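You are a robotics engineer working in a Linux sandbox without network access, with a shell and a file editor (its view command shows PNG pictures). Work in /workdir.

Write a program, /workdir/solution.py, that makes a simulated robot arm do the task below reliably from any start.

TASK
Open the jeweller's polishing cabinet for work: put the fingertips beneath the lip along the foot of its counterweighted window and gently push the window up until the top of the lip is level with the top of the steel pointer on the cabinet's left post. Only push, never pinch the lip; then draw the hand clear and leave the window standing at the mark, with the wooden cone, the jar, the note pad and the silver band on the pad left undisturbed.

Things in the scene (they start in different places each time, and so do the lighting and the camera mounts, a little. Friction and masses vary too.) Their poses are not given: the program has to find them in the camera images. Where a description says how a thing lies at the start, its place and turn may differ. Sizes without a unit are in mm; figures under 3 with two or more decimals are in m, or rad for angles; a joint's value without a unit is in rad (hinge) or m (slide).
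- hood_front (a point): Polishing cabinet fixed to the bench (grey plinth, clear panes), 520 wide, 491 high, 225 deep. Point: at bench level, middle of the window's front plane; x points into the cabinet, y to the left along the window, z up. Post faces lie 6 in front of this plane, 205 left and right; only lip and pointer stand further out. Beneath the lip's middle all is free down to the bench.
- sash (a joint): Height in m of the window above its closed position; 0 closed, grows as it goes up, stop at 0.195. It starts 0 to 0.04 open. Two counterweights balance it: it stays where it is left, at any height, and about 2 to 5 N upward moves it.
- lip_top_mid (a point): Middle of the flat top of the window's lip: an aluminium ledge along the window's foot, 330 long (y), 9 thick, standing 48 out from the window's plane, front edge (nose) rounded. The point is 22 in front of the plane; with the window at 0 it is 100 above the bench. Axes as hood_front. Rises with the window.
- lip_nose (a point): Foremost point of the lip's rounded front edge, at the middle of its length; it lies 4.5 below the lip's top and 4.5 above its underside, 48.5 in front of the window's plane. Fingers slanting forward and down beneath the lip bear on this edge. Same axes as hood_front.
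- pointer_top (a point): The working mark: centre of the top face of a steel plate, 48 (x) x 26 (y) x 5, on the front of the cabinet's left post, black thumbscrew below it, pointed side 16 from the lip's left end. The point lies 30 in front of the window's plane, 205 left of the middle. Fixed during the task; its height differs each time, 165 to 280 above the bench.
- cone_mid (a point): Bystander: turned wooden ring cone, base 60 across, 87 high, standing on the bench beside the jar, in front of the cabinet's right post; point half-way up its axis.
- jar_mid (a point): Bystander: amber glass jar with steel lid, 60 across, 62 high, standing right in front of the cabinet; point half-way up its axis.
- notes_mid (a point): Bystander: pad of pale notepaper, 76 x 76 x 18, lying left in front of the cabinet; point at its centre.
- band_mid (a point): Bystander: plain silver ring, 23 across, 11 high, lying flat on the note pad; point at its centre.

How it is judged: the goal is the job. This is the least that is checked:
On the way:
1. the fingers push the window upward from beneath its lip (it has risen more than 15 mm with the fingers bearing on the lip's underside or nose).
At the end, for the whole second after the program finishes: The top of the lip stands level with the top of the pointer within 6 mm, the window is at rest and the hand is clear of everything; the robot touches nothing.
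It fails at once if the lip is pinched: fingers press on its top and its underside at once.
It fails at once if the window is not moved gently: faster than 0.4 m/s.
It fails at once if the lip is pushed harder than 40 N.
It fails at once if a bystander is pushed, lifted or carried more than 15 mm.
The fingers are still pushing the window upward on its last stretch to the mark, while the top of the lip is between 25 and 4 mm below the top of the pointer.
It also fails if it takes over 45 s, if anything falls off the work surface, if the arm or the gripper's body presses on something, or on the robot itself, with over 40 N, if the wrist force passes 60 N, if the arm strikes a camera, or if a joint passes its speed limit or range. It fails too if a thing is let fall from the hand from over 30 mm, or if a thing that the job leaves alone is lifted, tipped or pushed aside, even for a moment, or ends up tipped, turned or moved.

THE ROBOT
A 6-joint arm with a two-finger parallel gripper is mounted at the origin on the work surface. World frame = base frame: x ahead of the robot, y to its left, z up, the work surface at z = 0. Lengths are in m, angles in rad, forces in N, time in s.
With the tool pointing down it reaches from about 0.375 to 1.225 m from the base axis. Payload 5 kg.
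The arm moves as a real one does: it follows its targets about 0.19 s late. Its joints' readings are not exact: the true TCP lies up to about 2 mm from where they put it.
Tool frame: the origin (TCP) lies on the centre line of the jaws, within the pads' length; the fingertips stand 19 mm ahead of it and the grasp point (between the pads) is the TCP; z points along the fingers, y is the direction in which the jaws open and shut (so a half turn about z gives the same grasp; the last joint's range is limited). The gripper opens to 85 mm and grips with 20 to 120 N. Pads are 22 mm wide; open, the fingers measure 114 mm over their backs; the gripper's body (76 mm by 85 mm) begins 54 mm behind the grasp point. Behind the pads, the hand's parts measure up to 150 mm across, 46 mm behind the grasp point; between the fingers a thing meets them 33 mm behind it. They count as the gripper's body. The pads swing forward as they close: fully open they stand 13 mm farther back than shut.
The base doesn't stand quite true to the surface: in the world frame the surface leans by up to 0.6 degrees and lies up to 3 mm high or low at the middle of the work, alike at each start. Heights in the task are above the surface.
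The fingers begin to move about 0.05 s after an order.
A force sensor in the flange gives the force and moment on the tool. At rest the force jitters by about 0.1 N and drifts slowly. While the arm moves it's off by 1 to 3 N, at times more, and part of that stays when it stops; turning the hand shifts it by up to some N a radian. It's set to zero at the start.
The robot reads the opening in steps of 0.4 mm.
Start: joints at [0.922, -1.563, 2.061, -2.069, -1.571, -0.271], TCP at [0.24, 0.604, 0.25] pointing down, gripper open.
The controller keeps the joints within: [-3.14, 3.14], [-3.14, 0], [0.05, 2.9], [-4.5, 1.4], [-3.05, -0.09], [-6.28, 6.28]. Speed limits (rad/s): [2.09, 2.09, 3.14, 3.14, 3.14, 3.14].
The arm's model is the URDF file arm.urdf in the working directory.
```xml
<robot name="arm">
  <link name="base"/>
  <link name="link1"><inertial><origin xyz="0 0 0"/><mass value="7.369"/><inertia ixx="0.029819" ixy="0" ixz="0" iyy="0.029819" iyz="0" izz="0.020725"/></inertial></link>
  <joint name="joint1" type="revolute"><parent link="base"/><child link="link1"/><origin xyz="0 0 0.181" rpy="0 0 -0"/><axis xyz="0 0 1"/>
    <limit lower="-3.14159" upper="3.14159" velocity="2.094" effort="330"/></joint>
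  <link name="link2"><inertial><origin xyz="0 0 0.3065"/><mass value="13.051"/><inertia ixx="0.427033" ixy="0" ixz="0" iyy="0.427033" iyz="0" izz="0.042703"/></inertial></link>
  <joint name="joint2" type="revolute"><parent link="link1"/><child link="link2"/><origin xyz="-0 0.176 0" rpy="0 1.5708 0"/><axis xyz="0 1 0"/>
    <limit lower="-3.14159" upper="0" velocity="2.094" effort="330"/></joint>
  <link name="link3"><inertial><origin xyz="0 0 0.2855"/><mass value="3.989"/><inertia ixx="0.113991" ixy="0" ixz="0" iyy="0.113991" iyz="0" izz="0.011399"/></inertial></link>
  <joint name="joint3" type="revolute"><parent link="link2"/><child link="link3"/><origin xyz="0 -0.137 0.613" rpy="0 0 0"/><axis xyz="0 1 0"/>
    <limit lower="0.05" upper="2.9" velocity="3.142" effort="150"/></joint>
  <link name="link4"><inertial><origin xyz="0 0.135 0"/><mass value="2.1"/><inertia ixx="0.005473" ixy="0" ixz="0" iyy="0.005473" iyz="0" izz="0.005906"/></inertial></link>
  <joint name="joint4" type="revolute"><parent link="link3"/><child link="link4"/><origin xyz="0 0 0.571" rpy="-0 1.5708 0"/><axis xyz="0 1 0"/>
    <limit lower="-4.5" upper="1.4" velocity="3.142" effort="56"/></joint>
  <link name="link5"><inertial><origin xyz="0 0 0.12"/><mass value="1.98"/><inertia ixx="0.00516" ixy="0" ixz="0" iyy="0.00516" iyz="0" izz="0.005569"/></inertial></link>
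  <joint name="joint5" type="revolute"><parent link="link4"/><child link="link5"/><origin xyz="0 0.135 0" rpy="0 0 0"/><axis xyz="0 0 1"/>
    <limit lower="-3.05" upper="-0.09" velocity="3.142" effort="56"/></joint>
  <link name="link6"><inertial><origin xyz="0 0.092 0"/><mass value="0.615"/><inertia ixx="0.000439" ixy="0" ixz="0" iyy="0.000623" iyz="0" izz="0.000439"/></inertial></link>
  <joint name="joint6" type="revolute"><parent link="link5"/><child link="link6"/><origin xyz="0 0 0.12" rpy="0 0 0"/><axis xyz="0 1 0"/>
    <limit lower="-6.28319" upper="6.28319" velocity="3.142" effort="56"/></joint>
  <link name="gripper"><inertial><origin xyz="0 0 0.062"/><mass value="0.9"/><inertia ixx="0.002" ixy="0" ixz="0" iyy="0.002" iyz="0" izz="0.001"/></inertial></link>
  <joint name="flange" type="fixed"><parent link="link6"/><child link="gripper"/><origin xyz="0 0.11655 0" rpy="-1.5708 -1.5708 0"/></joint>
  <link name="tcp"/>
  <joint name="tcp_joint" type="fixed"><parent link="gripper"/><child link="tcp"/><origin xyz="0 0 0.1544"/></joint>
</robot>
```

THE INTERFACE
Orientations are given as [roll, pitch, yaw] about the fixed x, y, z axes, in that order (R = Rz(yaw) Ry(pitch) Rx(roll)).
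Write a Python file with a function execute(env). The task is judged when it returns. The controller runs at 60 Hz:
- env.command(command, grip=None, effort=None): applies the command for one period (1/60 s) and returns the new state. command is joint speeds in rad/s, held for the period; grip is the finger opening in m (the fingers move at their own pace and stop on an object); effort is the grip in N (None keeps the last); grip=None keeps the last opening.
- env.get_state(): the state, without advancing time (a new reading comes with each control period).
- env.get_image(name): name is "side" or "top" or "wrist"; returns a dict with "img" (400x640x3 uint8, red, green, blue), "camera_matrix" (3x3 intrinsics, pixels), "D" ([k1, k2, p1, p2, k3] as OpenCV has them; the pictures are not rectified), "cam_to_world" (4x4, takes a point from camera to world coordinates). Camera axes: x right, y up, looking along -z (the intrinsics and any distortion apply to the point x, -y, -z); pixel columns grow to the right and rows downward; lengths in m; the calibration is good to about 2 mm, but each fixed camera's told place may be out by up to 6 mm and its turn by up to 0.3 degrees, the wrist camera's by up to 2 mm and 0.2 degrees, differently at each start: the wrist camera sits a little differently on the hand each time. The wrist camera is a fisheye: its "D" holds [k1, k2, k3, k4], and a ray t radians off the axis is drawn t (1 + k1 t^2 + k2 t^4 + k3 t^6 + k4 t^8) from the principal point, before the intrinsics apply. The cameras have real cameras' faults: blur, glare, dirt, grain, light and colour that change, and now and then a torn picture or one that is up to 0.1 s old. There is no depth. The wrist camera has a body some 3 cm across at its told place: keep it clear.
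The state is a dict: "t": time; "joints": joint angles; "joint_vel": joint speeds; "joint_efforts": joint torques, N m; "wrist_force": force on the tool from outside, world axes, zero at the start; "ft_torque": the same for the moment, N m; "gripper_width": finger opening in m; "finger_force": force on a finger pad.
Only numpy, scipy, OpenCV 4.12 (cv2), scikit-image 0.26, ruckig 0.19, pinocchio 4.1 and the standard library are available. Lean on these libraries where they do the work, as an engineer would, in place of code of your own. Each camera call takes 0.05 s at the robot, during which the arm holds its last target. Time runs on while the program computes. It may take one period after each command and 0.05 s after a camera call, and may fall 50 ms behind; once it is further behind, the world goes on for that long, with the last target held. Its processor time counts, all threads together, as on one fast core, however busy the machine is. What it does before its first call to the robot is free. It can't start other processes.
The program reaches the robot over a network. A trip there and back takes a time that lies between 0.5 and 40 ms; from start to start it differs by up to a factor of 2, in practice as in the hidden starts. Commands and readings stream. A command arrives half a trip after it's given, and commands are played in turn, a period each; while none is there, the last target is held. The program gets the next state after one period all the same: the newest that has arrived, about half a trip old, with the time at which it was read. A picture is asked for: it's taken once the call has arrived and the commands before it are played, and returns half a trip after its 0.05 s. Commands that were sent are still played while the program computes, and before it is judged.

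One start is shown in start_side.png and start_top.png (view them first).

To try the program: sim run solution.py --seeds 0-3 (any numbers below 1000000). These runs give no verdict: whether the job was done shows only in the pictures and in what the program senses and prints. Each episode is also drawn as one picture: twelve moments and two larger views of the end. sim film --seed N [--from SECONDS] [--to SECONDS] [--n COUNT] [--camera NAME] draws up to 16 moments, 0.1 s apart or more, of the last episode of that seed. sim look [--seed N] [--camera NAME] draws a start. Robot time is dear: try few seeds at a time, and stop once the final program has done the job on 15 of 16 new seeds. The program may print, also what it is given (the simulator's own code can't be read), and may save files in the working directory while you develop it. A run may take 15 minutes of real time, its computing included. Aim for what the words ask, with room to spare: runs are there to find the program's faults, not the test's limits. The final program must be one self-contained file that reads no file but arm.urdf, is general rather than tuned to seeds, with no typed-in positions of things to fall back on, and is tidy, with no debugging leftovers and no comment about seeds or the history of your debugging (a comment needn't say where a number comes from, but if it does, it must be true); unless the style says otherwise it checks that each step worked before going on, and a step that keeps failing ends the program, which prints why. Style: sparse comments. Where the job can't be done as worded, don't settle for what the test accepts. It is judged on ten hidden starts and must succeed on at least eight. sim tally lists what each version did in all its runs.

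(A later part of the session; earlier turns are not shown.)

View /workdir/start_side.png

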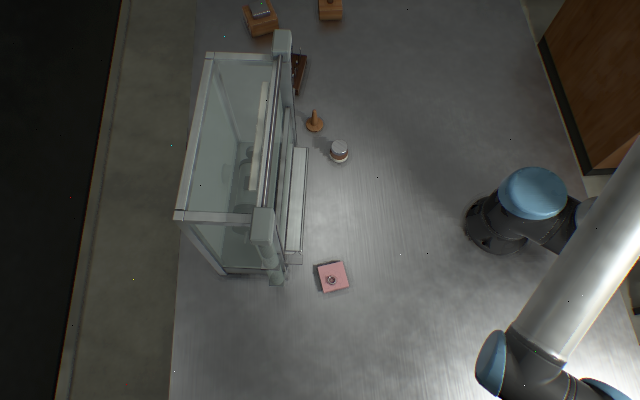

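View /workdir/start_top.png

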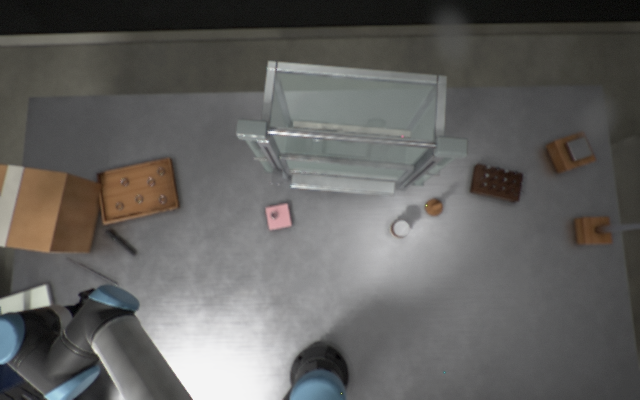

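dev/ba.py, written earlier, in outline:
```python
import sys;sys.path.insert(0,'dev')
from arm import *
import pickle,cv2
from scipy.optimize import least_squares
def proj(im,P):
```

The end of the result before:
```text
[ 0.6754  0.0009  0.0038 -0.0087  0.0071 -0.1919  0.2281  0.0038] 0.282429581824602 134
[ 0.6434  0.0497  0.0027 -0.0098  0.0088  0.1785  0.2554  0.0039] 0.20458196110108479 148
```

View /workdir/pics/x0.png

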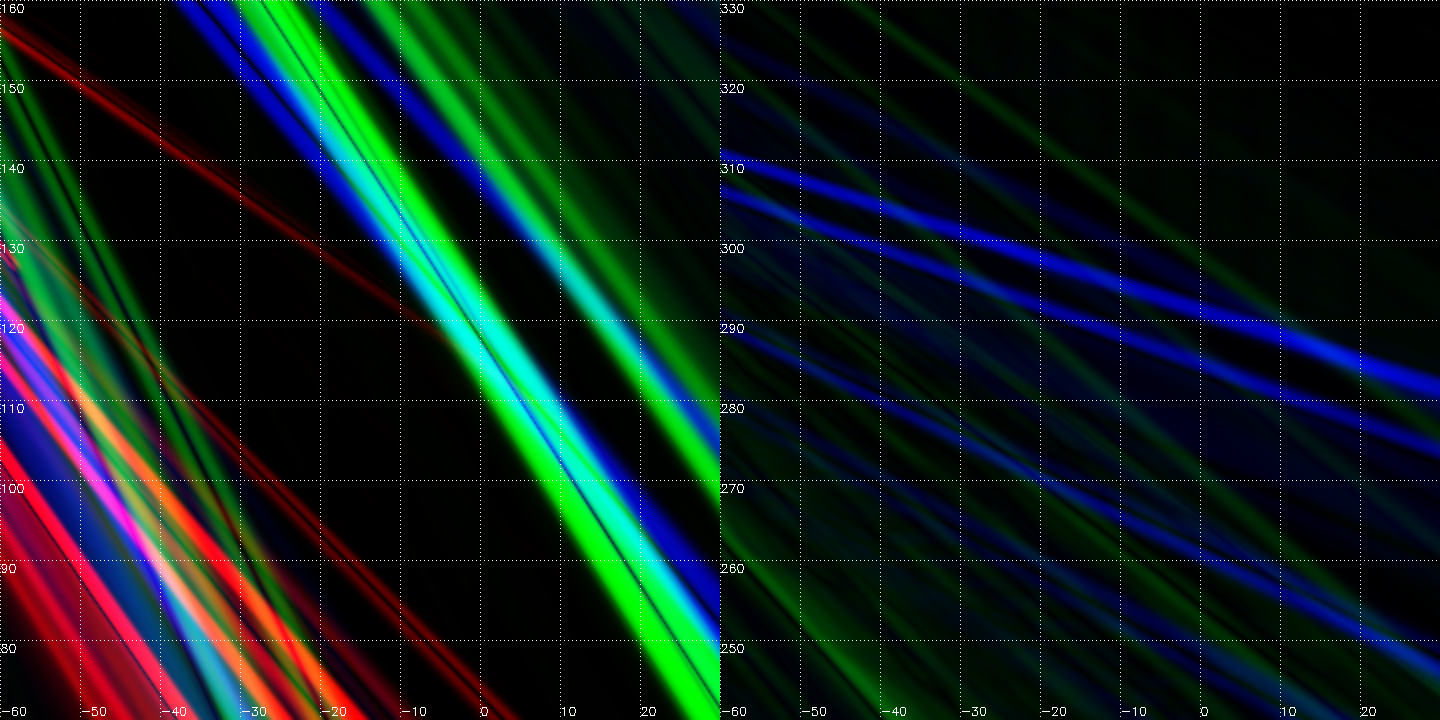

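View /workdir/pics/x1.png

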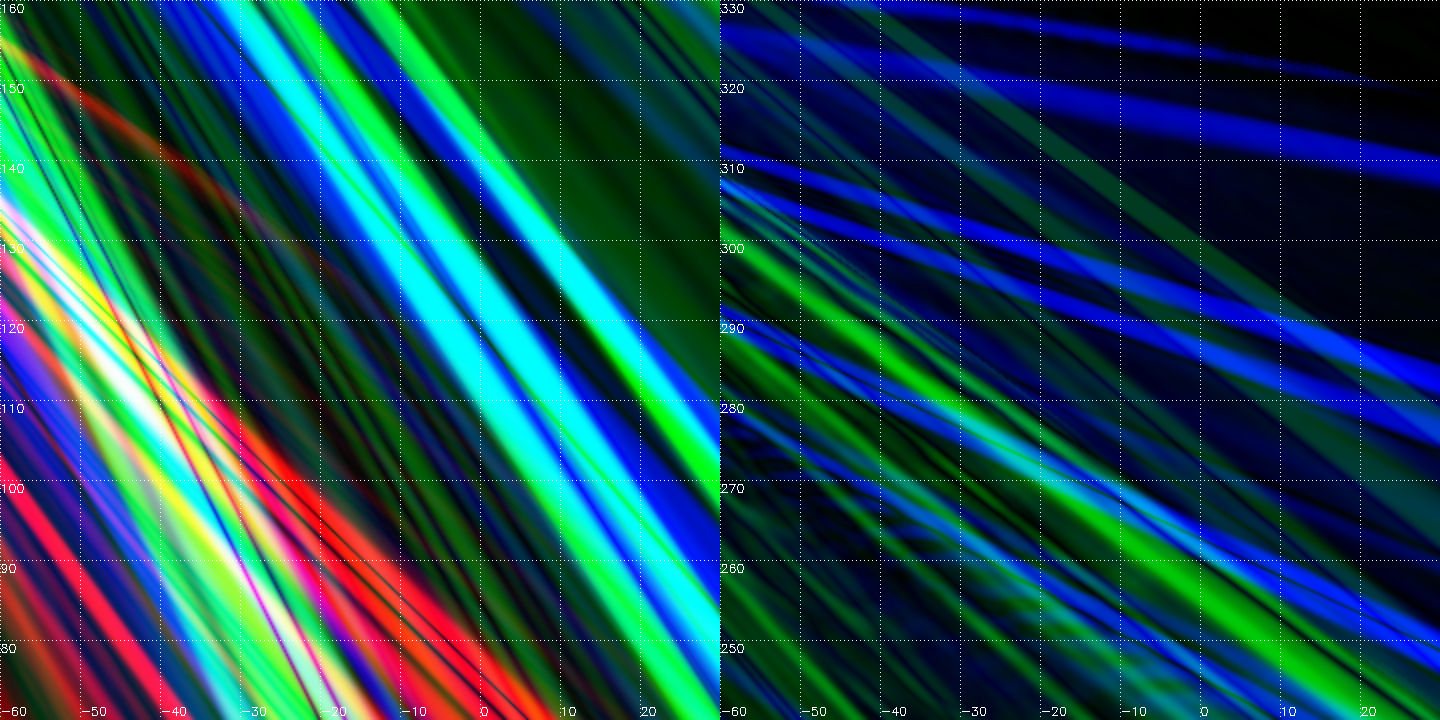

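```bash
cd /workdir; cat > dev/ov.py <<'E'
import sys;sys.path.insert(0,'dev')
from ba import *
X=pickle.load(open('data/X.pkl','rb'));rows=[]
for s in(0,1):
    o=pickle.load(open(f'data/p1_{s}.pkl','rb'));V={k:im for k,im,st in o['v']};x=X[s]
    C=np.eye(4);C[:3,:3]=Rotation.from_euler('xyz',x[3:6]).as_matrix();C[:3,3]=x[:3];L=[]
    for k,dz,yy in(('e',0,.165),('d',0,.165),('d',0,-.165),('b2',.078-.007*s,.165)):
        z=[.117,.1194][s]+dz;im=V[k];pj=lambda P:proj(im,np.array(P)@C[:3,:3].T+C[:3,3])
        c=pj([-.018,yy,z]).astype(int)-[48,60]
        g=im['img'][c[1]:c[1]+120,c[0]:c[0]+96].astype(float);lo,hi=np.percentile(g,[3,99.5]);g=np.clip((g-lo)/(hi-lo),0,1)**(3 if s==0 else .7)
        I=cv2.resize((g*255).astype(np.uint8),None,fx=5,fy=5,interpolation=cv2.INTER_CUBIC)
        for p in[(0,0),(-.01,0),(-.02,0),(-.03,0),(-.044,0),(-.0485,-.0045),(-.044,-.009),(0,.005),(.012,.005)]:
            for y in(yy,yy*.9):
                u=(pj([p[0],y,z+p[1]])-c)*5+2;cv2.circle(I,tuple(int(round(a)) for a in u),2,(255,0,0),-1)
        L.append(I)
    rows.append(np.hstack(L))
cv2.imwrite('pics/c.png',np.vstack(rows)[...,::-1])
E
python dev/ov.py
```

View /workdir/pics/c.png

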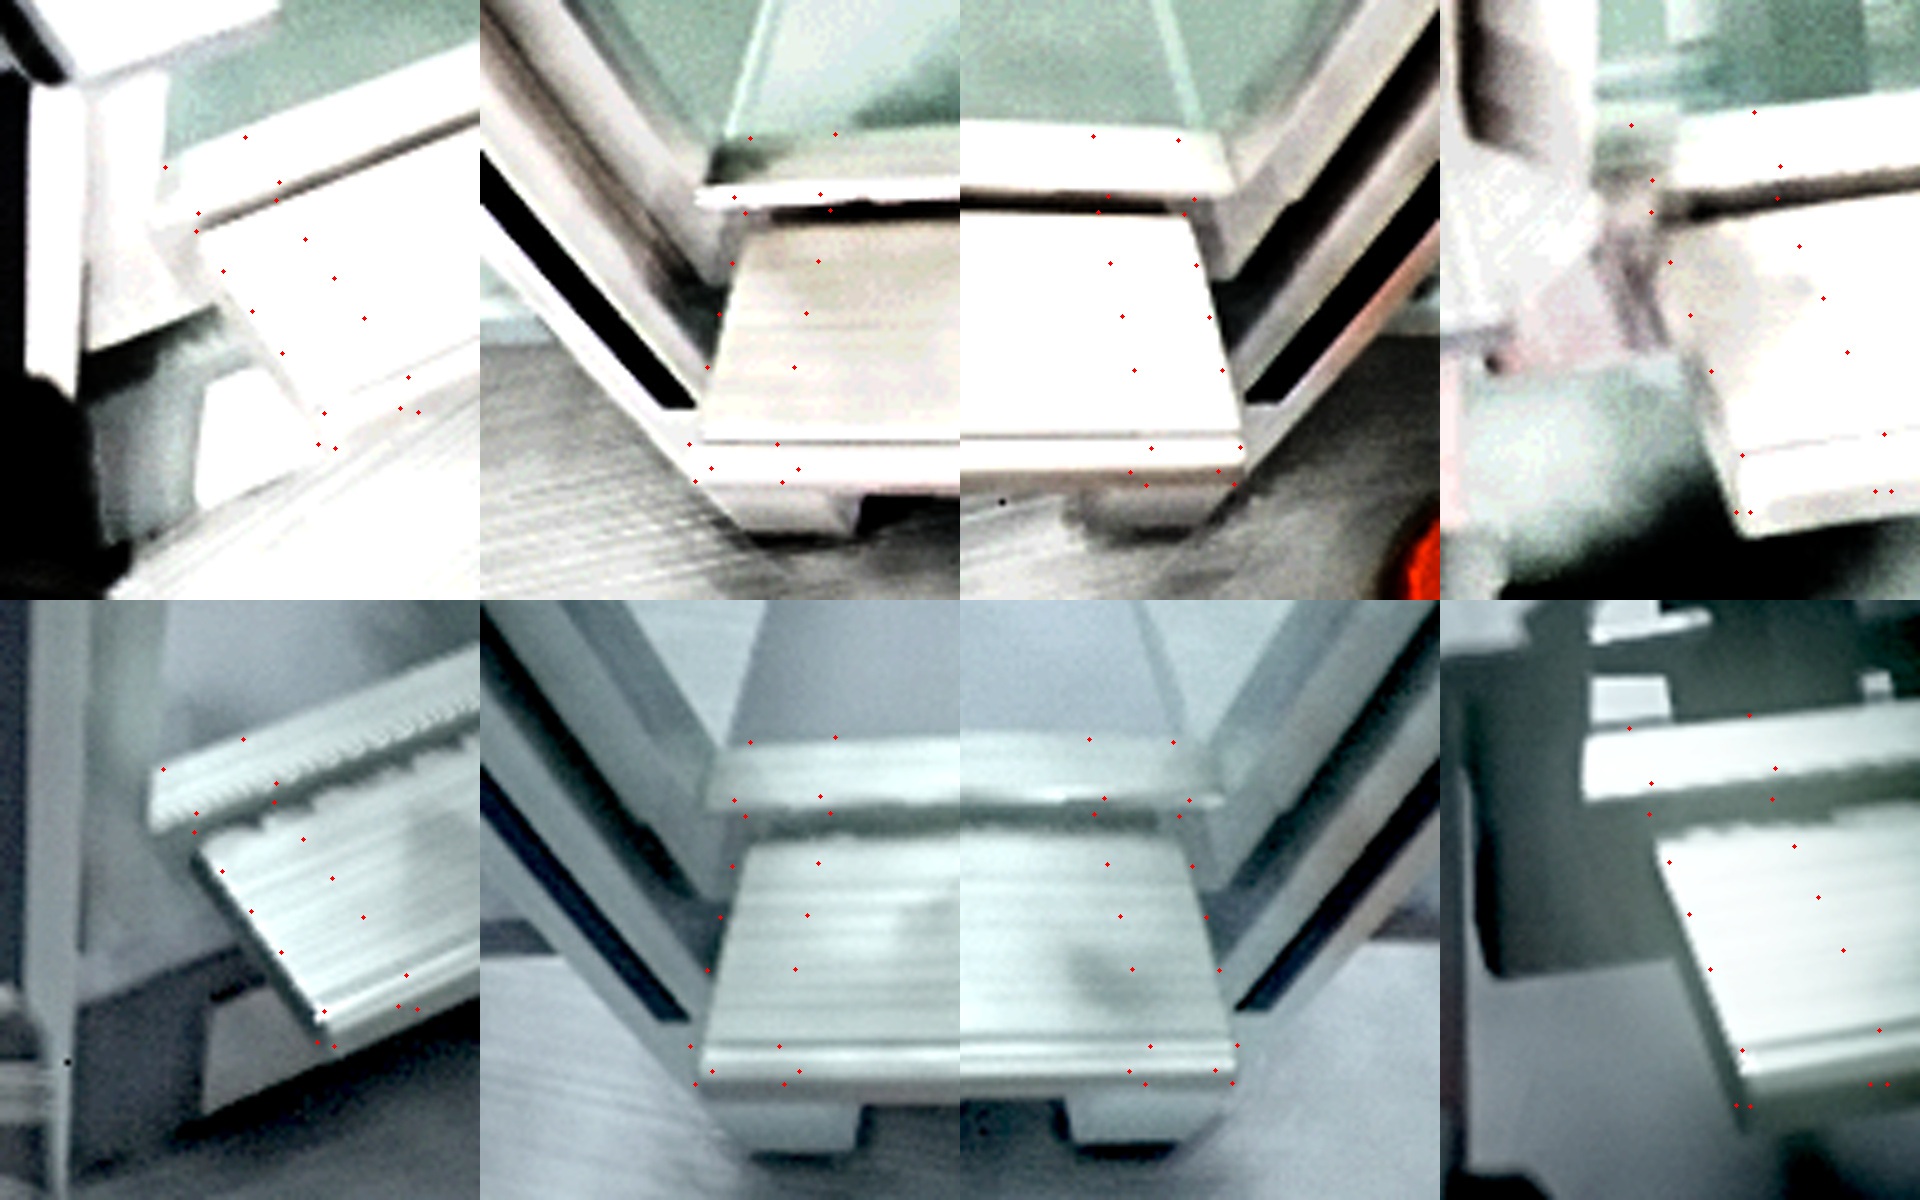

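```bash
cd /workdir; cat > dev/top.py <<'E'
import sys;sys.path.insert(0,'dev')
from ba import *
X=pickle.load(open('data/X.pkl','rb'));rows=[]
for s in(0,1):
    o=pickle.load(open(f'data/p1_{s}.pkl','rb'));x=X[s]
    C=np.eye(4);C[:3,:3]=Rotation.from_euler('xyz',x[3:6]).as_matrix();C[:3,3]=x[:3];L=[]
    for k in('top','side'):
        im=o['fixed'][k];T=np.array(im['cam_to_world'])
        xx,yy=np.meshgrid(np.arange(.24,-.06,-.0007),np.arange(.3,-.3,-.0007),indexing='ij')
        P=np.stack([xx,yy,np.where((xx<.036)&(abs(yy)>.178),.491,.46)],-1)@C[:3,:3].T+C[:3,3];p=(P-T[:3,3])@T[:3,:3]*[1,-1,-1]
        uv=cv2.projectPoints(p.reshape(-1,3),np.zeros(3),np.zeros(3),np.array(im['camera_matrix']),np.array(im['D']))[0].reshape(*xx.shape,2).astype(np.float32)
        I=cv2.remap(im['img'],uv,None,2)
        for a in range(-60,241,20):
            for b in range(-300,301,20):
                cv2.circle(I,(round((300-b)/.7),round((240-a)/.7)),1+(a%100==0 and b%100==0)*2,(255,0,0),-1)
        L.append(I)
    rows.append(np.hstack(L))
cv2.imwrite('pics/c.png',np.vstack(rows)[...,::-1])
E
python dev/top.py
```

View /workdir/pics/c.png

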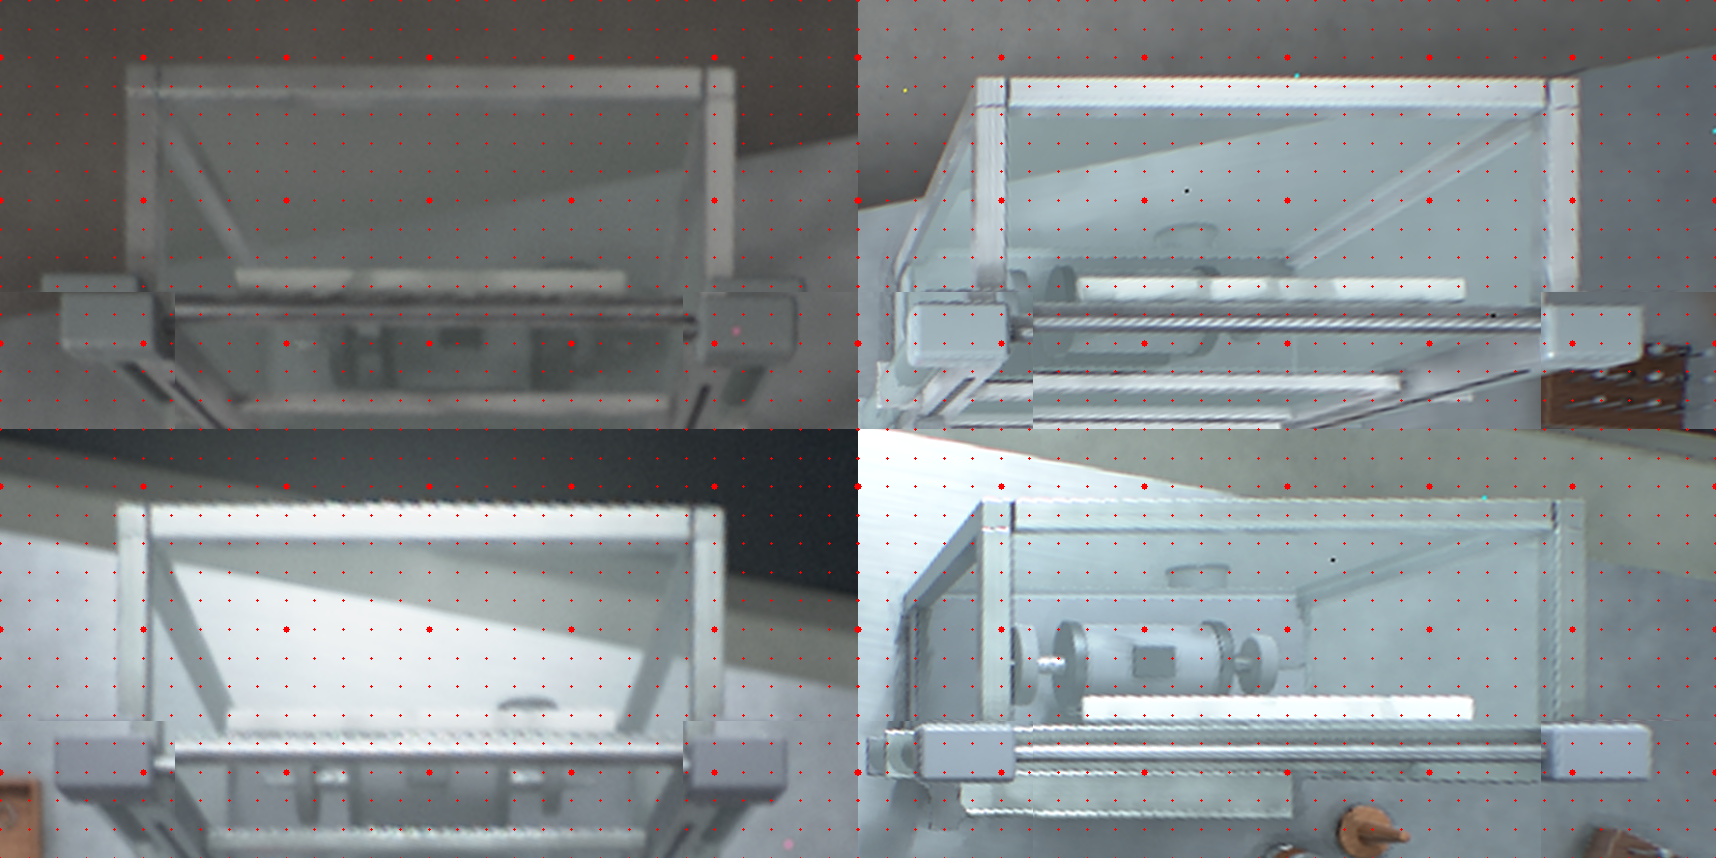

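```bash
cd /workdir; cat > solution.py <<'E'
"""Push the polishing cabinet's window up until its lip is level with the pointer.

The fixed cameras place the cabinet roughly; an edge model fitted to wrist pictures gives
its pose and the heights of lip and pointer. The shut fingers feel for the lip from below,
raise it by the difference, and a second look checks the result.
"""
from dataclasses import dataclass, replace

import cv2
import numpy as np
import pinocchio as pin
from ruckig import InputParameter, Ruckig, Trajectory
from scipy.ndimage import map_coordinates
from scipy.optimize import least_squares
from scipy.spatial.transform import Rotation

cv2.setNumThreads(1)

DT = 1 / 60
TIME_LIMIT = 45.0
CAMERA_IN_TOOL = np.array([0.080, 0.007, -0.124])

# Lengths below are in the cabinet's frame: x inwards, y to the left, z up.
NOSE_X, NOSE_RADIUS = -0.044, 0.0045
LIP_START = (0.095, 0.145)
MARK_RANGE = (0.160, 0.285)
SLANT = np.radians(45)
PUSH_X = -0.052
PAD_HALF_WIDTH = 0.011
LEVEL = 0.002

# Camera position, the tool's slant below the horizontal and its heading (degrees).
VIEWPOINTS = [((-0.19, 0.32, 0.41), 31, -24),
              ((-0.19, 0.22, 0.39), 30, -10),
              ((-0.18, 0.11, 0.42), 38, 0),
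              ((-0.17, 0.00, 0.41), 46, 0)]


class StepFailed(Exception):
    pass


def transform(position, rotation):
    pose = np.eye(4)
    pose[:3, :3], pose[:3, 3] = rotation.as_matrix(), position
    return pose


def apply(pose, points):
    return points @ pose[:3, :3].T + pose[:3, 3]


def tool_pose(position, slant, heading=0.0):
    """Jaws level, wrist camera uppermost."""
    return transform(position, Rotation.from_euler("ZYZ", [heading, np.pi / 2 + slant, np.pi]))


# ---------------------------------------------------------------- pictures

class View:
    """The median of a few pictures taken at rest, as gradients of log brightness."""

    def __init__(self, env, name, count=3):
        shots = [env.get_image(name) for _ in range(count)]
        grey = np.median([shot["img"].mean(axis=2, dtype=np.float32) for shot in shots], axis=0)
        grey = cv2.GaussianBlur(np.log(grey + 20), (0, 0), 0.8)
        self.grey = grey
        self.gradient = [cv2.Sobel(grey, cv2.CV_32F, *d, scale=1 / 8) for d in ((1, 0), (0, 1))]
        self.fisheye = name == "wrist"
        self.K, self.D = (np.array(shots[-1][key], float) for key in ("camera_matrix", "D"))
        self.pose = np.array(shots[-1]["cam_to_world"]) @ np.diag([1.0, -1, -1, 1])

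    def project(self, points):
        local = apply(np.linalg.inv(self.pose), points).reshape(-1, 1, 3)
        local[..., 2] = np.maximum(local[..., 2], 1e-3)
        project = cv2.fisheye.projectPoints if self.fisheye else cv2.projectPoints
        pixels = project(local, np.zeros(3), np.zeros(3), self.K, self.D)[0]
        return pixels.reshape(*points.shape[:-1], 2)

    def shows(self, pixels):
        """Whether wrist pixels lie within the picture and above the shut fingers."""
        u, v = pixels[..., 0], pixels[..., 1]
        fingers = 250 + 0.45 * np.maximum(np.abs(u - 300) - 60, 0)
        return (u > 5) & (u < 634) & (v > 5) & (v < fingers)

    def contrast(self, ends, shifts):
        """Mean gradient across each segment (N, 2, 2), moved sideways by each shift."""
        along = ends[:, 1] - ends[:, 0]
        normal = along[:, ::-1] * [1, -1] / (np.linalg.norm(along, axis=1, keepdims=True) + 1e-9)
        line = ends[:, :1] + np.linspace(0.06, 0.94, 10)[:, None] * along[:, None]
        at = line[:, :, None] + shifts[:, None] * normal[:, None, None]
        gx, gy = (map_coordinates(g, [at[..., 1], at[..., 0]], order=1).mean(axis=1)
                  for g in self.gradient)
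        return gx * normal[:, :1] + gy * normal[:, 1:], normal


def saturate(contrast, half=0.01):
    return contrast / (np.abs(contrast) + half)


# ---------------------------------------------------------------- the cabinet

@dataclass
class Cabinet:
    placement: np.ndarray  # x, y, z, roll, pitch, yaw
    lip: float = 0.0  # height of the lip's top
    mark: float = 0.0  # height of the pointer's top

    @property
    def pose(self):
        return transform(self.placement[:3], Rotation.from_euler("xyz", self.placement[3:]))


def roof_outline():
    """Level edges seen from above, as (height, from xy, to xy)."""
    lines = [(0.46, (0.189, -0.212), (0.189, 0.212)), (0.46, (0.169, -0.19), (0.169, 0.19)),
             (0.12, (-0.048, -0.165), (-0.048, 0.165))]
    for s in (1, -1):
        lines += [(0.46, (0.05, s * y), (0.185, s * y)) for y in (0.192, 0.212)]
        lines += [(0.491, (x, s * 0.192), (x, s * 0.258)) for x in (-0.008, 0.03)]
        lines += [(0.491, (-0.008, s * y), (0.03, s * y)) for y in (0.192, 0.258)]
        lines += [(0.12, (-0.048, s * 0.165), (0.0, s * 0.165))]
    return lines


def locate_cabinet(views):
    """Slide and turn the roof's outline over the bench within reach of the arm."""
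    cell, corner, margin = 0.004, np.array([0.05, -0.76]), 90
    grid = np.stack(np.mgrid[:320, :380], axis=-1) * cell + corner
    rows, cols = grid.shape[0] - 2 * margin, grid.shape[1] - 2 * margin
    outline = roof_outline()
    slopes = {}
    for height in {line[0] for line in outline}:
        sparse = np.dstack([grid[::4, ::4] + 1.5 * cell, np.full(grid[::4, ::4].shape[:2], height)])
        slopes[height] = []
        for view in views:
            pixels = cv2.resize(view.project(sparse).astype(np.float32), None, fx=4, fy=4)
            plan = cv2.remap(view.grey, pixels, None, cv2.INTER_LINEAR, borderMode=cv2.BORDER_REPLICATE)
            slopes[height].append(np.gradient(plan))

    best = []
    for yaw in np.arange(-0.6, 0.601, 0.025):
        c, s = float(np.cos(yaw)), float(np.sin(yaw))
        evidence = {}
        for height, plans in slopes.items():
            lean = [saturate(np.abs(c * gx + s * gy), 0.02) - saturate(np.abs(c * gy - s * gx), 0.02)
                    for gx, gy in plans]
            for along_y, sign in ((True, 1), (False, -1)):
                evidence[height, along_y] = sum(cv2.dilate(sign * m, np.ones((2, 2))) for m in lean)
        score, weight = np.zeros((rows, cols), np.float32), 0.0
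        for height, a, b in outline:
            along_y = a[0] == b[0]
            count = int(np.hypot(*np.subtract(a, b)) / (0.016 if along_y else 0.008)) + 1
            for point in np.linspace(a, b, count) @ [[c, s], [-s, c]]:
                i, j = margin + np.round(point / cell).astype(int)
                score += evidence[height, along_y][i:i + rows, j:j + cols]
                weight += len(views)
        i, j = np.unravel_index(score.argmax(), score.shape)
        best.append((score[i, j] / weight, *(grid[i + margin, j + margin] - cell / 2), yaw))
    score, x, y, yaw = max(best)
    if score < 0.2:
        raise StepFailed(f"no cabinet in the fixed cameras' pictures (match {score:.2f})")
    return Cabinet(np.array([x, y, 0, 0, 0, yaw]))


FRAME, WINDOW, POINTER = range(3)


def front_edges():
    """Short pieces of the edges on the cabinet's front.

    Heights on the window count from the lip's top, those on the pointer from its top.
    A signed edge has the darker side on its right as seen from the front; an edge with a
    radius is the lower outline of a cylinder.
    """
    pieces = []

    def add(part, a, b, length=0.02, signed=False, radius=0.0):
        points = np.linspace(a, b, int(np.ceil(np.linalg.norm(np.subtract(a, b)) / length)) + 1)
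        pieces.extend((ends, part, signed, radius) for ends in zip(points, points[1:]))

    for y in (0.205, -0.205):  # the black slots in the posts
        add(FRAME, (-0.006, y + 0.004, 0.062), (-0.006, y + 0.004, 0.38), signed=True)
        add(FRAME, (-0.006, y - 0.004, 0.38), (-0.006, y - 0.004, 0.062), signed=True)
        add(FRAME, (-0.006, y - 0.003, 0.06), (-0.006, y + 0.003, 0.06), signed=True)
    for y in (0.165, -0.165):
        for z in (0.0, -0.009):
            add(WINDOW, (-0.005, y, z), (-0.042, y, z), 0.013)
    add(WINDOW, (NOSE_X, 0.16, -NOSE_RADIUS), (NOSE_X, -0.16, -NOSE_RADIUS), radius=NOSE_RADIUS)
    for x, z in ((-0.002, 0.0), (-0.002, 0.007), (0.012, 0.007)):  # the rail behind the lip
        add(WINDOW, (x, 0.16, z), (x, -0.16, z), 0.03)
    plate = [(-0.027, 0.192), (-0.006, 0.192), (-0.006, 0.218), (-0.054, 0.218), (-0.054, 0.192)]
    tip = [(-0.051, 0.192), (-0.040, 0.181), (-0.029, 0.192)]
    for corners, z in ((plate, 0.0), (tip, 0.0), (plate[2:], -0.005)):
        for a, b in zip(corners, corners[1:]):
            add(POINTER, (*a, z), (*b, z), 0.013)
    add(POINTER, (-0.006, 0.202, 0.0), (-0.006, 0.208, 0.0), signed=True)
    return (np.array(column) for column in zip(*pieces))


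ENDS, PART, SIGNED, RADIUS = front_edges()


def edge_pixels(view, cabinet, chosen):
    """Ends of the chosen edges in the picture, in the cabinet's frame, and the eye's place."""
    pose = cabinet.pose
    eye = apply(np.linalg.inv(pose), view.pose[:3, 3])
    ends = ENDS[chosen].copy()
    ends[..., 2] += np.array([0.0, cabinet.lip, cabinet.mark])[PART[chosen], None]
    outward = np.cross([0, 1, 0], ends - eye)
    ends += RADIUS[chosen, None, None] * outward / np.linalg.norm(outward, axis=-1, keepdims=True)
    return view.project(apply(pose, ends)), ends, eye


def hidden(points, eye, cabinet):
    """Whether the lip, the pointer or the thumbscrew lies between the eye and the points."""
    lip, mark = cabinet.lip, cabinet.mark
    boxes = np.array([[(-0.045, -0.1645, lip - 0.0085), (-0.003, 0.1645, lip - 0.0005)],
                      [(-0.0535, 0.1925, mark - 0.0045), (-0.0065, 0.2175, mark - 0.0005)],
                      [(-0.03, 0.194, mark - 0.032), (-0.0065, 0.216, mark - 0.006)]])
    reach = (boxes - eye) / (points - eye + 1e-9)[..., None, None, :]
    enter, leave = reach.min(axis=-2).max(axis=-1), reach.max(axis=-2).min(axis=-1)
    return ((enter < leave) & (enter < 1)).any(axis=-1)


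def edge_profiles(view, cabinet, chosen, shifts):
    """For the chosen edges that show: indices, midpoints, normals and contrast by shift."""
    pixels, ends, eye = edge_pixels(view, cabinet, chosen)
    seen = (view.shows(pixels) & ~hidden(ends, eye, cabinet)).all(axis=1)
    index = np.flatnonzero(chosen)[seen]
    contrast, normal = view.contrast(pixels[seen], shifts)
    contrast = np.where(SIGNED[index, None], contrast, np.abs(contrast))
    return index, pixels[seen].mean(axis=1), normal, contrast


def align_posts(views, cabinet):
    """Try all small shifts and turns of the cabinet for the best match of the posts' slots."""
    axes, step = [0, 1, 5], np.array([0.0015, 0.0015, 0.006])
    trials = np.mgrid[-13:14, -13:14, -9:10].reshape(3, -1).T
    shifts = np.arange(-70.0, 71)
    score = np.zeros(len(trials))
    for view in views:
        index, middle, normal, contrast = edge_profiles(view, cabinet, PART == FRAME, shifts)
        slope = []
        for nudge in np.eye(6)[axes] * step[:, None]:
            moved = edge_pixels(view, replace(cabinet, placement=cabinet.placement + nudge), index)[0]
            slope.append(((moved.mean(axis=1) - middle) * normal).sum(axis=1))
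        strength = cv2.blur(saturate(contrast, 0.03), (3, 1))
        column = np.clip(np.rint(trials @ slope - shifts[0]).astype(int), 0, len(shifts) - 1)
        score += strength[np.arange(len(index)), column].sum(axis=1)
    placement = cabinet.placement.copy()
    placement[axes] += trials[score.argmax()] * step
    return replace(cabinet, placement=placement)


def find_height(views, cabinet, part, span):
    """Slide the window or the pointer up the cabinet to where its edges match best."""
    field = {WINDOW: "lip", POINTER: "mark"}[part]
    heights = np.arange(*span, 0.001)
    scores = []
    for height in heights:
        trial = replace(cabinet, **{field: height})
        contrast = np.concatenate([edge_profiles(view, trial, PART == part, np.array([-0.7, 0.7]))[3]
                                   for view in views])
        scores.append(saturate(contrast.max(axis=1)).mean())
    return replace(cabinet, **{field: heights[np.argmax(scores)]})


def refine(views, cabinet, parts, reaches):
    """Fit to the strongest edges near the model's; also gives each part's share of matches."""
    chosen = np.isin(PART, parts)
    for reach in reaches:
        shifts = np.arange(-reach, reach + 0.1, 0.25)
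        matches, shown = [], np.zeros(3)
        for view in views:
            index, middle, normal, contrast = edge_profiles(view, cabinet, chosen, shifts)
            peak, strength = contrast.argmax(axis=1), contrast.max(axis=1)
            found = (peak > 0) & (peak < len(shifts) - 1) & (strength > 0.003)
            target = middle + shifts[peak, None] * normal
            shown += np.bincount(PART[index], minlength=3)
            if found.any():
                matches.append((view, index[found], target[found], normal[found],
                                saturate(strength[found])))
        if not matches:
            raise StepFailed("the wrist pictures show none of the cabinet's edges")
        start = np.r_[cabinet.placement, cabinet.lip, cabinet.mark]

        def residuals(change):
            x = start + change / 1000
            trial = Cabinet(x[:6], *x[6:])
            misses = [((edge_pixels(view, trial, index)[0].mean(axis=1) - target) * normal).sum(axis=1)
                      * weight for view, index, target, normal, weight in matches]
            return np.concatenate(misses + [0.02 * change, x[2:5] / [0.004, 0.01, 0.01]])

        fit = least_squares(residuals, np.zeros(8), loss="cauchy", f_scale=0.7, diff_step=None,
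                            max_nfev=8, ftol=1e-3)
        x = start + fit.x / 1000
        cabinet = Cabinet(x[:6], *x[6:])
    part = PART[np.concatenate([match[1] for match in matches])]
    close = np.abs(fit.fun[:len(part)]) < 1.0
    return cabinet, np.bincount(part[close], minlength=3) / np.maximum(shown, 1)


def require_match(share):
    for name, value in zip(("posts", "lip", "pointer"), share):
        if value < 0.35:
            raise StepFailed(f"only {value:.0%} of the edges of the {name} match the wrist pictures")


def measure_cabinet(views, rough):
    cabinet, _ = refine(views, align_posts(views, rough), [FRAME], (5, 3))
    cabinet = find_height(views, cabinet, WINDOW, LIP_START)
    cabinet = find_height(views, cabinet, POINTER, MARK_RANGE)
    cabinet, share = refine(views, cabinet, [FRAME, WINDOW, POINTER], (2.5, 2, 2))
    require_match(share)
    return cabinet


def measure_again(views, expected):
    cabinet = find_height(views, expected, WINDOW, (expected.lip - 0.03, expected.lip + 0.015))
    cabinet, share = refine(views, cabinet, [FRAME, WINDOW, POINTER], (2.5, 2))
    require_match(share)
    return cabinet


# ---------------------------------------------------------------- the arm

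class Arm:
    def __init__(self, env):
        self.model = pin.buildModelFromUrdf("arm.urdf")
        self.data = self.model.createData()
        self.tcp = self.model.getFrameId("tcp")
        self.env = env
        self.state = env.get_state()
        self.target = np.array(self.state["joints"])

    def forward(self, joints):
        pin.framesForwardKinematics(self.model, self.data, np.asarray(joints))
        return self.data.oMf[self.tcp].copy()

    def inverse(self, pose, joints):
        for _ in range(20):
            error = pin.log6(self.forward(joints).actInv(pose)).vector
            if np.linalg.norm(error) < 1e-6:
                break
            jacobian = pin.computeFrameJacobian(self.model, self.data, joints, self.tcp)
            joints = joints + np.linalg.solve(jacobian, error)
        room = np.minimum(joints - self.model.lowerPositionLimit, self.model.upperPositionLimit - joints)
        if np.linalg.norm(error) > 1e-4 or room.min() < 0.02:
            raise StepFailed("the path leaves the arm's reach")
        return joints

    def command(self, joints):
        self.state = self.env.command((joints - self.target) / DT, grip=0.0, effort=40)
        self.target = joints
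        return self.state

    def hold(self, seconds):
        return [self.command(self.target) for _ in range(round(seconds / DT))]

    def plan(self, pose, speed):
        """Joint targets along a straight line, slowed if a joint would turn too fast."""
        start, goal = self.forward(self.target), pin.SE3(pose)
        turn = np.linalg.norm(pin.log3(start.rotation.T @ goal.rotation))
        length = max(np.linalg.norm(goal.translation - start.translation), 0.25 * turn, 1e-6)
        request, profile = InputParameter(1), Trajectory(1)
        request.current_position, request.target_position = [0.0], [length]
        request.max_velocity, request.max_acceleration, request.max_jerk = [speed], [3 * speed], [20 * speed]
        Ruckig(1).calculate(request, profile)
        path = [self.target]
        for t in np.arange(DT, profile.duration + DT, DT):
            share = profile.at_time(min(t, profile.duration))[0][0] / length
            waypoint = pin.SE3.Interpolate(start, goal, share)
            waypoint.translation = (1 - share) * start.translation + share * goal.translation
            path.append(self.inverse(waypoint, path[-1]))
        haste = (np.abs(np.diff(path, axis=0)) / DT / self.model.velocityLimit).max()
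        return path[1:] if haste < 0.7 else self.plan(pose, speed * 0.6 / haste)

    def move(self, pose, speed=0.25, force_limit=25.0, settle=0.0):
        """Gives the states on the way; backs off and fails on a force beyond the limit."""
        path = self.plan(pose, speed)
        path += [path[-1]] * round(settle / DT)
        unloaded, states = np.array(self.state["wrist_force"]), []
        for i, joints in enumerate(path):
            states.append(self.command(joints))
            force = np.linalg.norm(self.state["wrist_force"] - unloaded)
            if force > force_limit:
                for earlier in path[:i][::-1][:30]:
                    self.command(earlier)
                raise StepFailed(f"the hand met {force:.0f} N of resistance")
        return states


# ---------------------------------------------------------------- the job

def look(arm, cabinet, viewpoints):
    views = []
    for position, slant, heading in viewpoints:
        pose = tool_pose(position, np.radians(slant), np.radians(heading))
        pose[:3, 3] -= pose[:3, :3] @ CAMERA_IN_TOOL
        arm.move(cabinet.pose @ pose, settle=0.5)
        views.append(View(arm.env, "wrist"))
    return views


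def first_touch(arm, cabinet, states):
    """The TCP's height in the cabinet's frame at the step in the force on the hand."""
    frame = cabinet.pose
    heights = np.array([(arm.forward(s["joints"]).translation - frame[:3, 3]) @ frame[:3, 2]
                        for s in states])
    load = np.array([s["wrist_force"] for s in states]) @ frame[:3, :3] @ [-0.3, 0, -0.95]
    splits = np.arange(10, len(load) - 10)
    steps = np.array([load[i:].mean() - load[:i].mean() for i in splits])
    best = np.argmax(steps * np.sqrt(splits * (len(load) - splits)))
    if steps[best] < 1.0:
        return None
    return heights[splits[best]]


def raise_window(arm, cabinet):
    """One stroke from beneath the lip to the mark; the hand ends clear in front of the lip."""
    def at(height, back=0.0):
        return cabinet.pose @ tool_pose((PUSH_X - back, 0.0, height + back * np.tan(SLANT)), SLANT)

    # The TCP's height at which the pads' upper side should meet the lip's nose.
    touch = (cabinet.lip - NOSE_RADIUS - (NOSE_RADIUS + PAD_HALF_WIDTH) / np.cos(SLANT)
             + (NOSE_X - PUSH_X) * np.tan(SLANT))
    rise = cabinet.mark - cabinet.lip
    if arm.state["gripper_width"] > 0.004:
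        raise StepFailed("the fingers did not shut")
    arm.move(at(touch - 0.012, back=0.045), settle=0.1)
    arm.move(at(touch - 0.012), 0.06, force_limit=10, settle=0.3)
    height = touch + min(0.008, rise)
    felt = first_touch(arm, cabinet, arm.move(at(height), 0.012, force_limit=15, settle=0.3))
    if felt is not None:
        height = felt + rise
        arm.move(at(height), 0.05, force_limit=15, settle=0.5)
    arm.move(at(height - 0.010, back=0.003), 0.04, force_limit=15)
    arm.move(at(height - 0.010, back=0.05), 0.12, force_limit=15)
    if felt is None:
        raise StepFailed("the fingers did not feel the lip")


def survey(arm):
    for attempts_left in (1, 0):
        try:
            rough = locate_cabinet([View(arm.env, name) for name in ("top", "side")])
            return measure_cabinet(look(arm, rough, VIEWPOINTS), rough)
        except StepFailed as failure:
            if not attempts_left:
                raise
            print(f"Looking again: {failure}")


def open_window(arm):
    cabinet = survey(arm)
    print(f"Lip at {cabinet.lip * 1000:.1f} mm, mark at {cabinet.mark * 1000:.1f} mm")
    while True:
        raise_window(arm, cabinet)
        views = look(arm, cabinet, VIEWPOINTS[2::-1])
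        cabinet = measure_again(views, replace(cabinet, lip=cabinet.mark))
        error = cabinet.lip - cabinet.mark
        print(f"The lip stands {error * 1000:+.1f} mm from the mark")
        if abs(error) <= LEVEL:
            return
        if error > 0:
            raise StepFailed("the window stands above the mark")
        if arm.state["t"] > TIME_LIMIT - 16:
            raise StepFailed("the window stands short of the mark and there is no time for another stroke")


def execute(env):
    arm = Arm(env)
    try:
        open_window(arm)
    except StepFailed as failure:
        print(f"Stopped: {failure}")
    arm.hold(0.3)
E
cat > dev/t0.py <<'E'
import sys,pickle,time,glob;sys.path.insert(0,'.')
import numpy as np, solution as S
np.set_printoptions(precision=4,suppress=True,linewidth=200)
class E:
    def __init__(s,im):s.im=im
    def get_image(s,n):return s.im
for s in(0,1):
    o=pickle.load(open(f'data/p1_{s}.pkl','rb'));t=time.process_time()
    r=S.locate_cabinet([S.View(E(o['fixed'][n]),n) for n in('top','side')]);print(r,time.process_time()-t)
    V={k:S.View(E(im),'wrist') for k,im,st in o['v']};t=time.process_time()
    c=S.measure_cabinet([V[k] for k in 'ebad'],r);print(c,time.process_time()-t)
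# reach
class Env:
    def get_state(s):return {'joints':np.array([0.922, -1.563, 2.061, -2.069, -1.571, -0.271]),'wrist_force':np.zeros(3),'gripper_width':0,'t':0}
    def command(s,v,**k):s.n+=1;s.Q.append(s.arm.target);s.v=max(s.v,abs(v).max());return s.get_state()
S.View=lambda *a:None;S.first_touch=lambda a,c,s:c.lip-.02
for x in(.6,.63,.7):
 for y in(-.06,.06):
  for yaw in(-.25,.25):
    e=Env();e.n=0;e.Q=[];e.v=0;a=e.arm=S.Arm(e);c=S.Cabinet(np.array([x,y,0,0,0,yaw]),.1,.28);msg=''
    try:S.look(a,c,S.VIEWPOINTS);S.raise_window(a,c);S.look(a,c,S.VIEWPOINTS[2::-1])
    except S.StepFailed as f:msg=f
    print(x,y,yaw,round(e.n/60,1),round(e.v,2),np.min(e.Q,0).round(2),np.max(e.Q,0).round(2),msg)
E
OMP_NUM_THREADS=1 python dev/t0.py
```

```text
Cabinet(placement=array([ 0.684,  0.006,  0.   ,  0.   ,  0.   , -0.2  ]), lip=0.0, mark=0.0) 0.295977362
Cabinet(placement=array([ 0.6748,  0.0004,  0.0019, -0.0109,  0.008 , -0.1902]), lip=np.float64(0.11979154797930294), mark=np.float64(0.2307279302405869)) 0.41955912400000006
Cabinet(placement=array([0.644, 0.058, 0.   , 0.   , 0.   , 0.2  ]), lip=0.0, mark=0.0) 0.3332368830000001
Cabinet(placement=array([ 0.6419,  0.0498,  0.001 , -0.0081,  0.0145,  0.1803]), lip=np.float64(0.1201498080368108), mark=np.float64(0.256701971659821)) 0.3846298639999999
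0.6 -0.06 -0.25 23.1 1.46 [-0.56 -2.17  2.06 -3.91 -2.49 -0.27] [ 0.92 -1.18  2.83 -2.07 -1.36  0.9 ] 
0.6 -0.06 0.25 2.7 1.0 [ 0.31 -1.96  2.06 -3.45 -1.98 -0.27] [ 0.92 -1.56  2.78 -2.07 -1.57  0.26] the path leaves the arm's reach
0.6 0.06 -0.25 23.1 1.53 [-0.15 -2.02  2.06 -3.89 -2.56 -0.27] [ 0.92 -1.18  2.78 -2.07 -1.57  1.17] 
0.6 0.06 0.25 22.7 1.82 [-0.73 -2.32  2.06 -3.73 -2.26 -0.82] [ 0.92 -1.24  2.85 -2.07 -0.96  0.52] 
0.63 -0.06 -0.25 23.1 1.24 [-0.5  -2.04  2.06 -3.86 -2.47 -0.27] [ 0.92 -1.18  2.77 -2.07 -1.4   0.86] 
0.63 -0.06 0.25 2.8 1.0 [ 0.27 -1.92  2.06 -3.49 -1.95 -0.27] [ 0.92 -1.56  2.75 -2.07 -1.57  0.24] the path leaves the arm's reach
0.63 0.06 -0.25 23.1 1.46 [-0.14 -1.93  2.06 -3.84 -2.55 -0.27] [ 0.92 -1.17  2.72 -2.07 -1.57  1.12] 
0.63 0.06 0.25 22.7 1.52 [-0.65 -2.16  2.06 -3.7  -2.22 -0.73] [ 0.92 -1.22  2.79 -2.07 -1.    0.48] 
0.7 -0.06 -0.25 23.2 1.09 [-0.4  -1.83  2.06 -3.76 -2.44 -0.27] [ 0.92 -1.15  2.64 -2.07 -1.46  0.79] 
0.7 -0.06 0.25 23.0 1.54 [-0.79 -1.96  2.06 -3.65 -1.9  -0.89] [ 0.92 -1.2   2.77 -2.07 -0.91  0.21] 
0.7 0.06 -0.25 23.1 1.33 [-0.12 -1.76  2.06 -3.74 -2.53 -0.27] [ 0.92 -1.14  2.6  -2.07 -1.57  1.02] 
0.7 0.06 0.25 22.7 1.23 [-0.52 -1.9   2.06 -3.7  -2.15 -0.61] [ 0.92 -1.18  2.68 -2.07 -1.07  0.4 ]
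```

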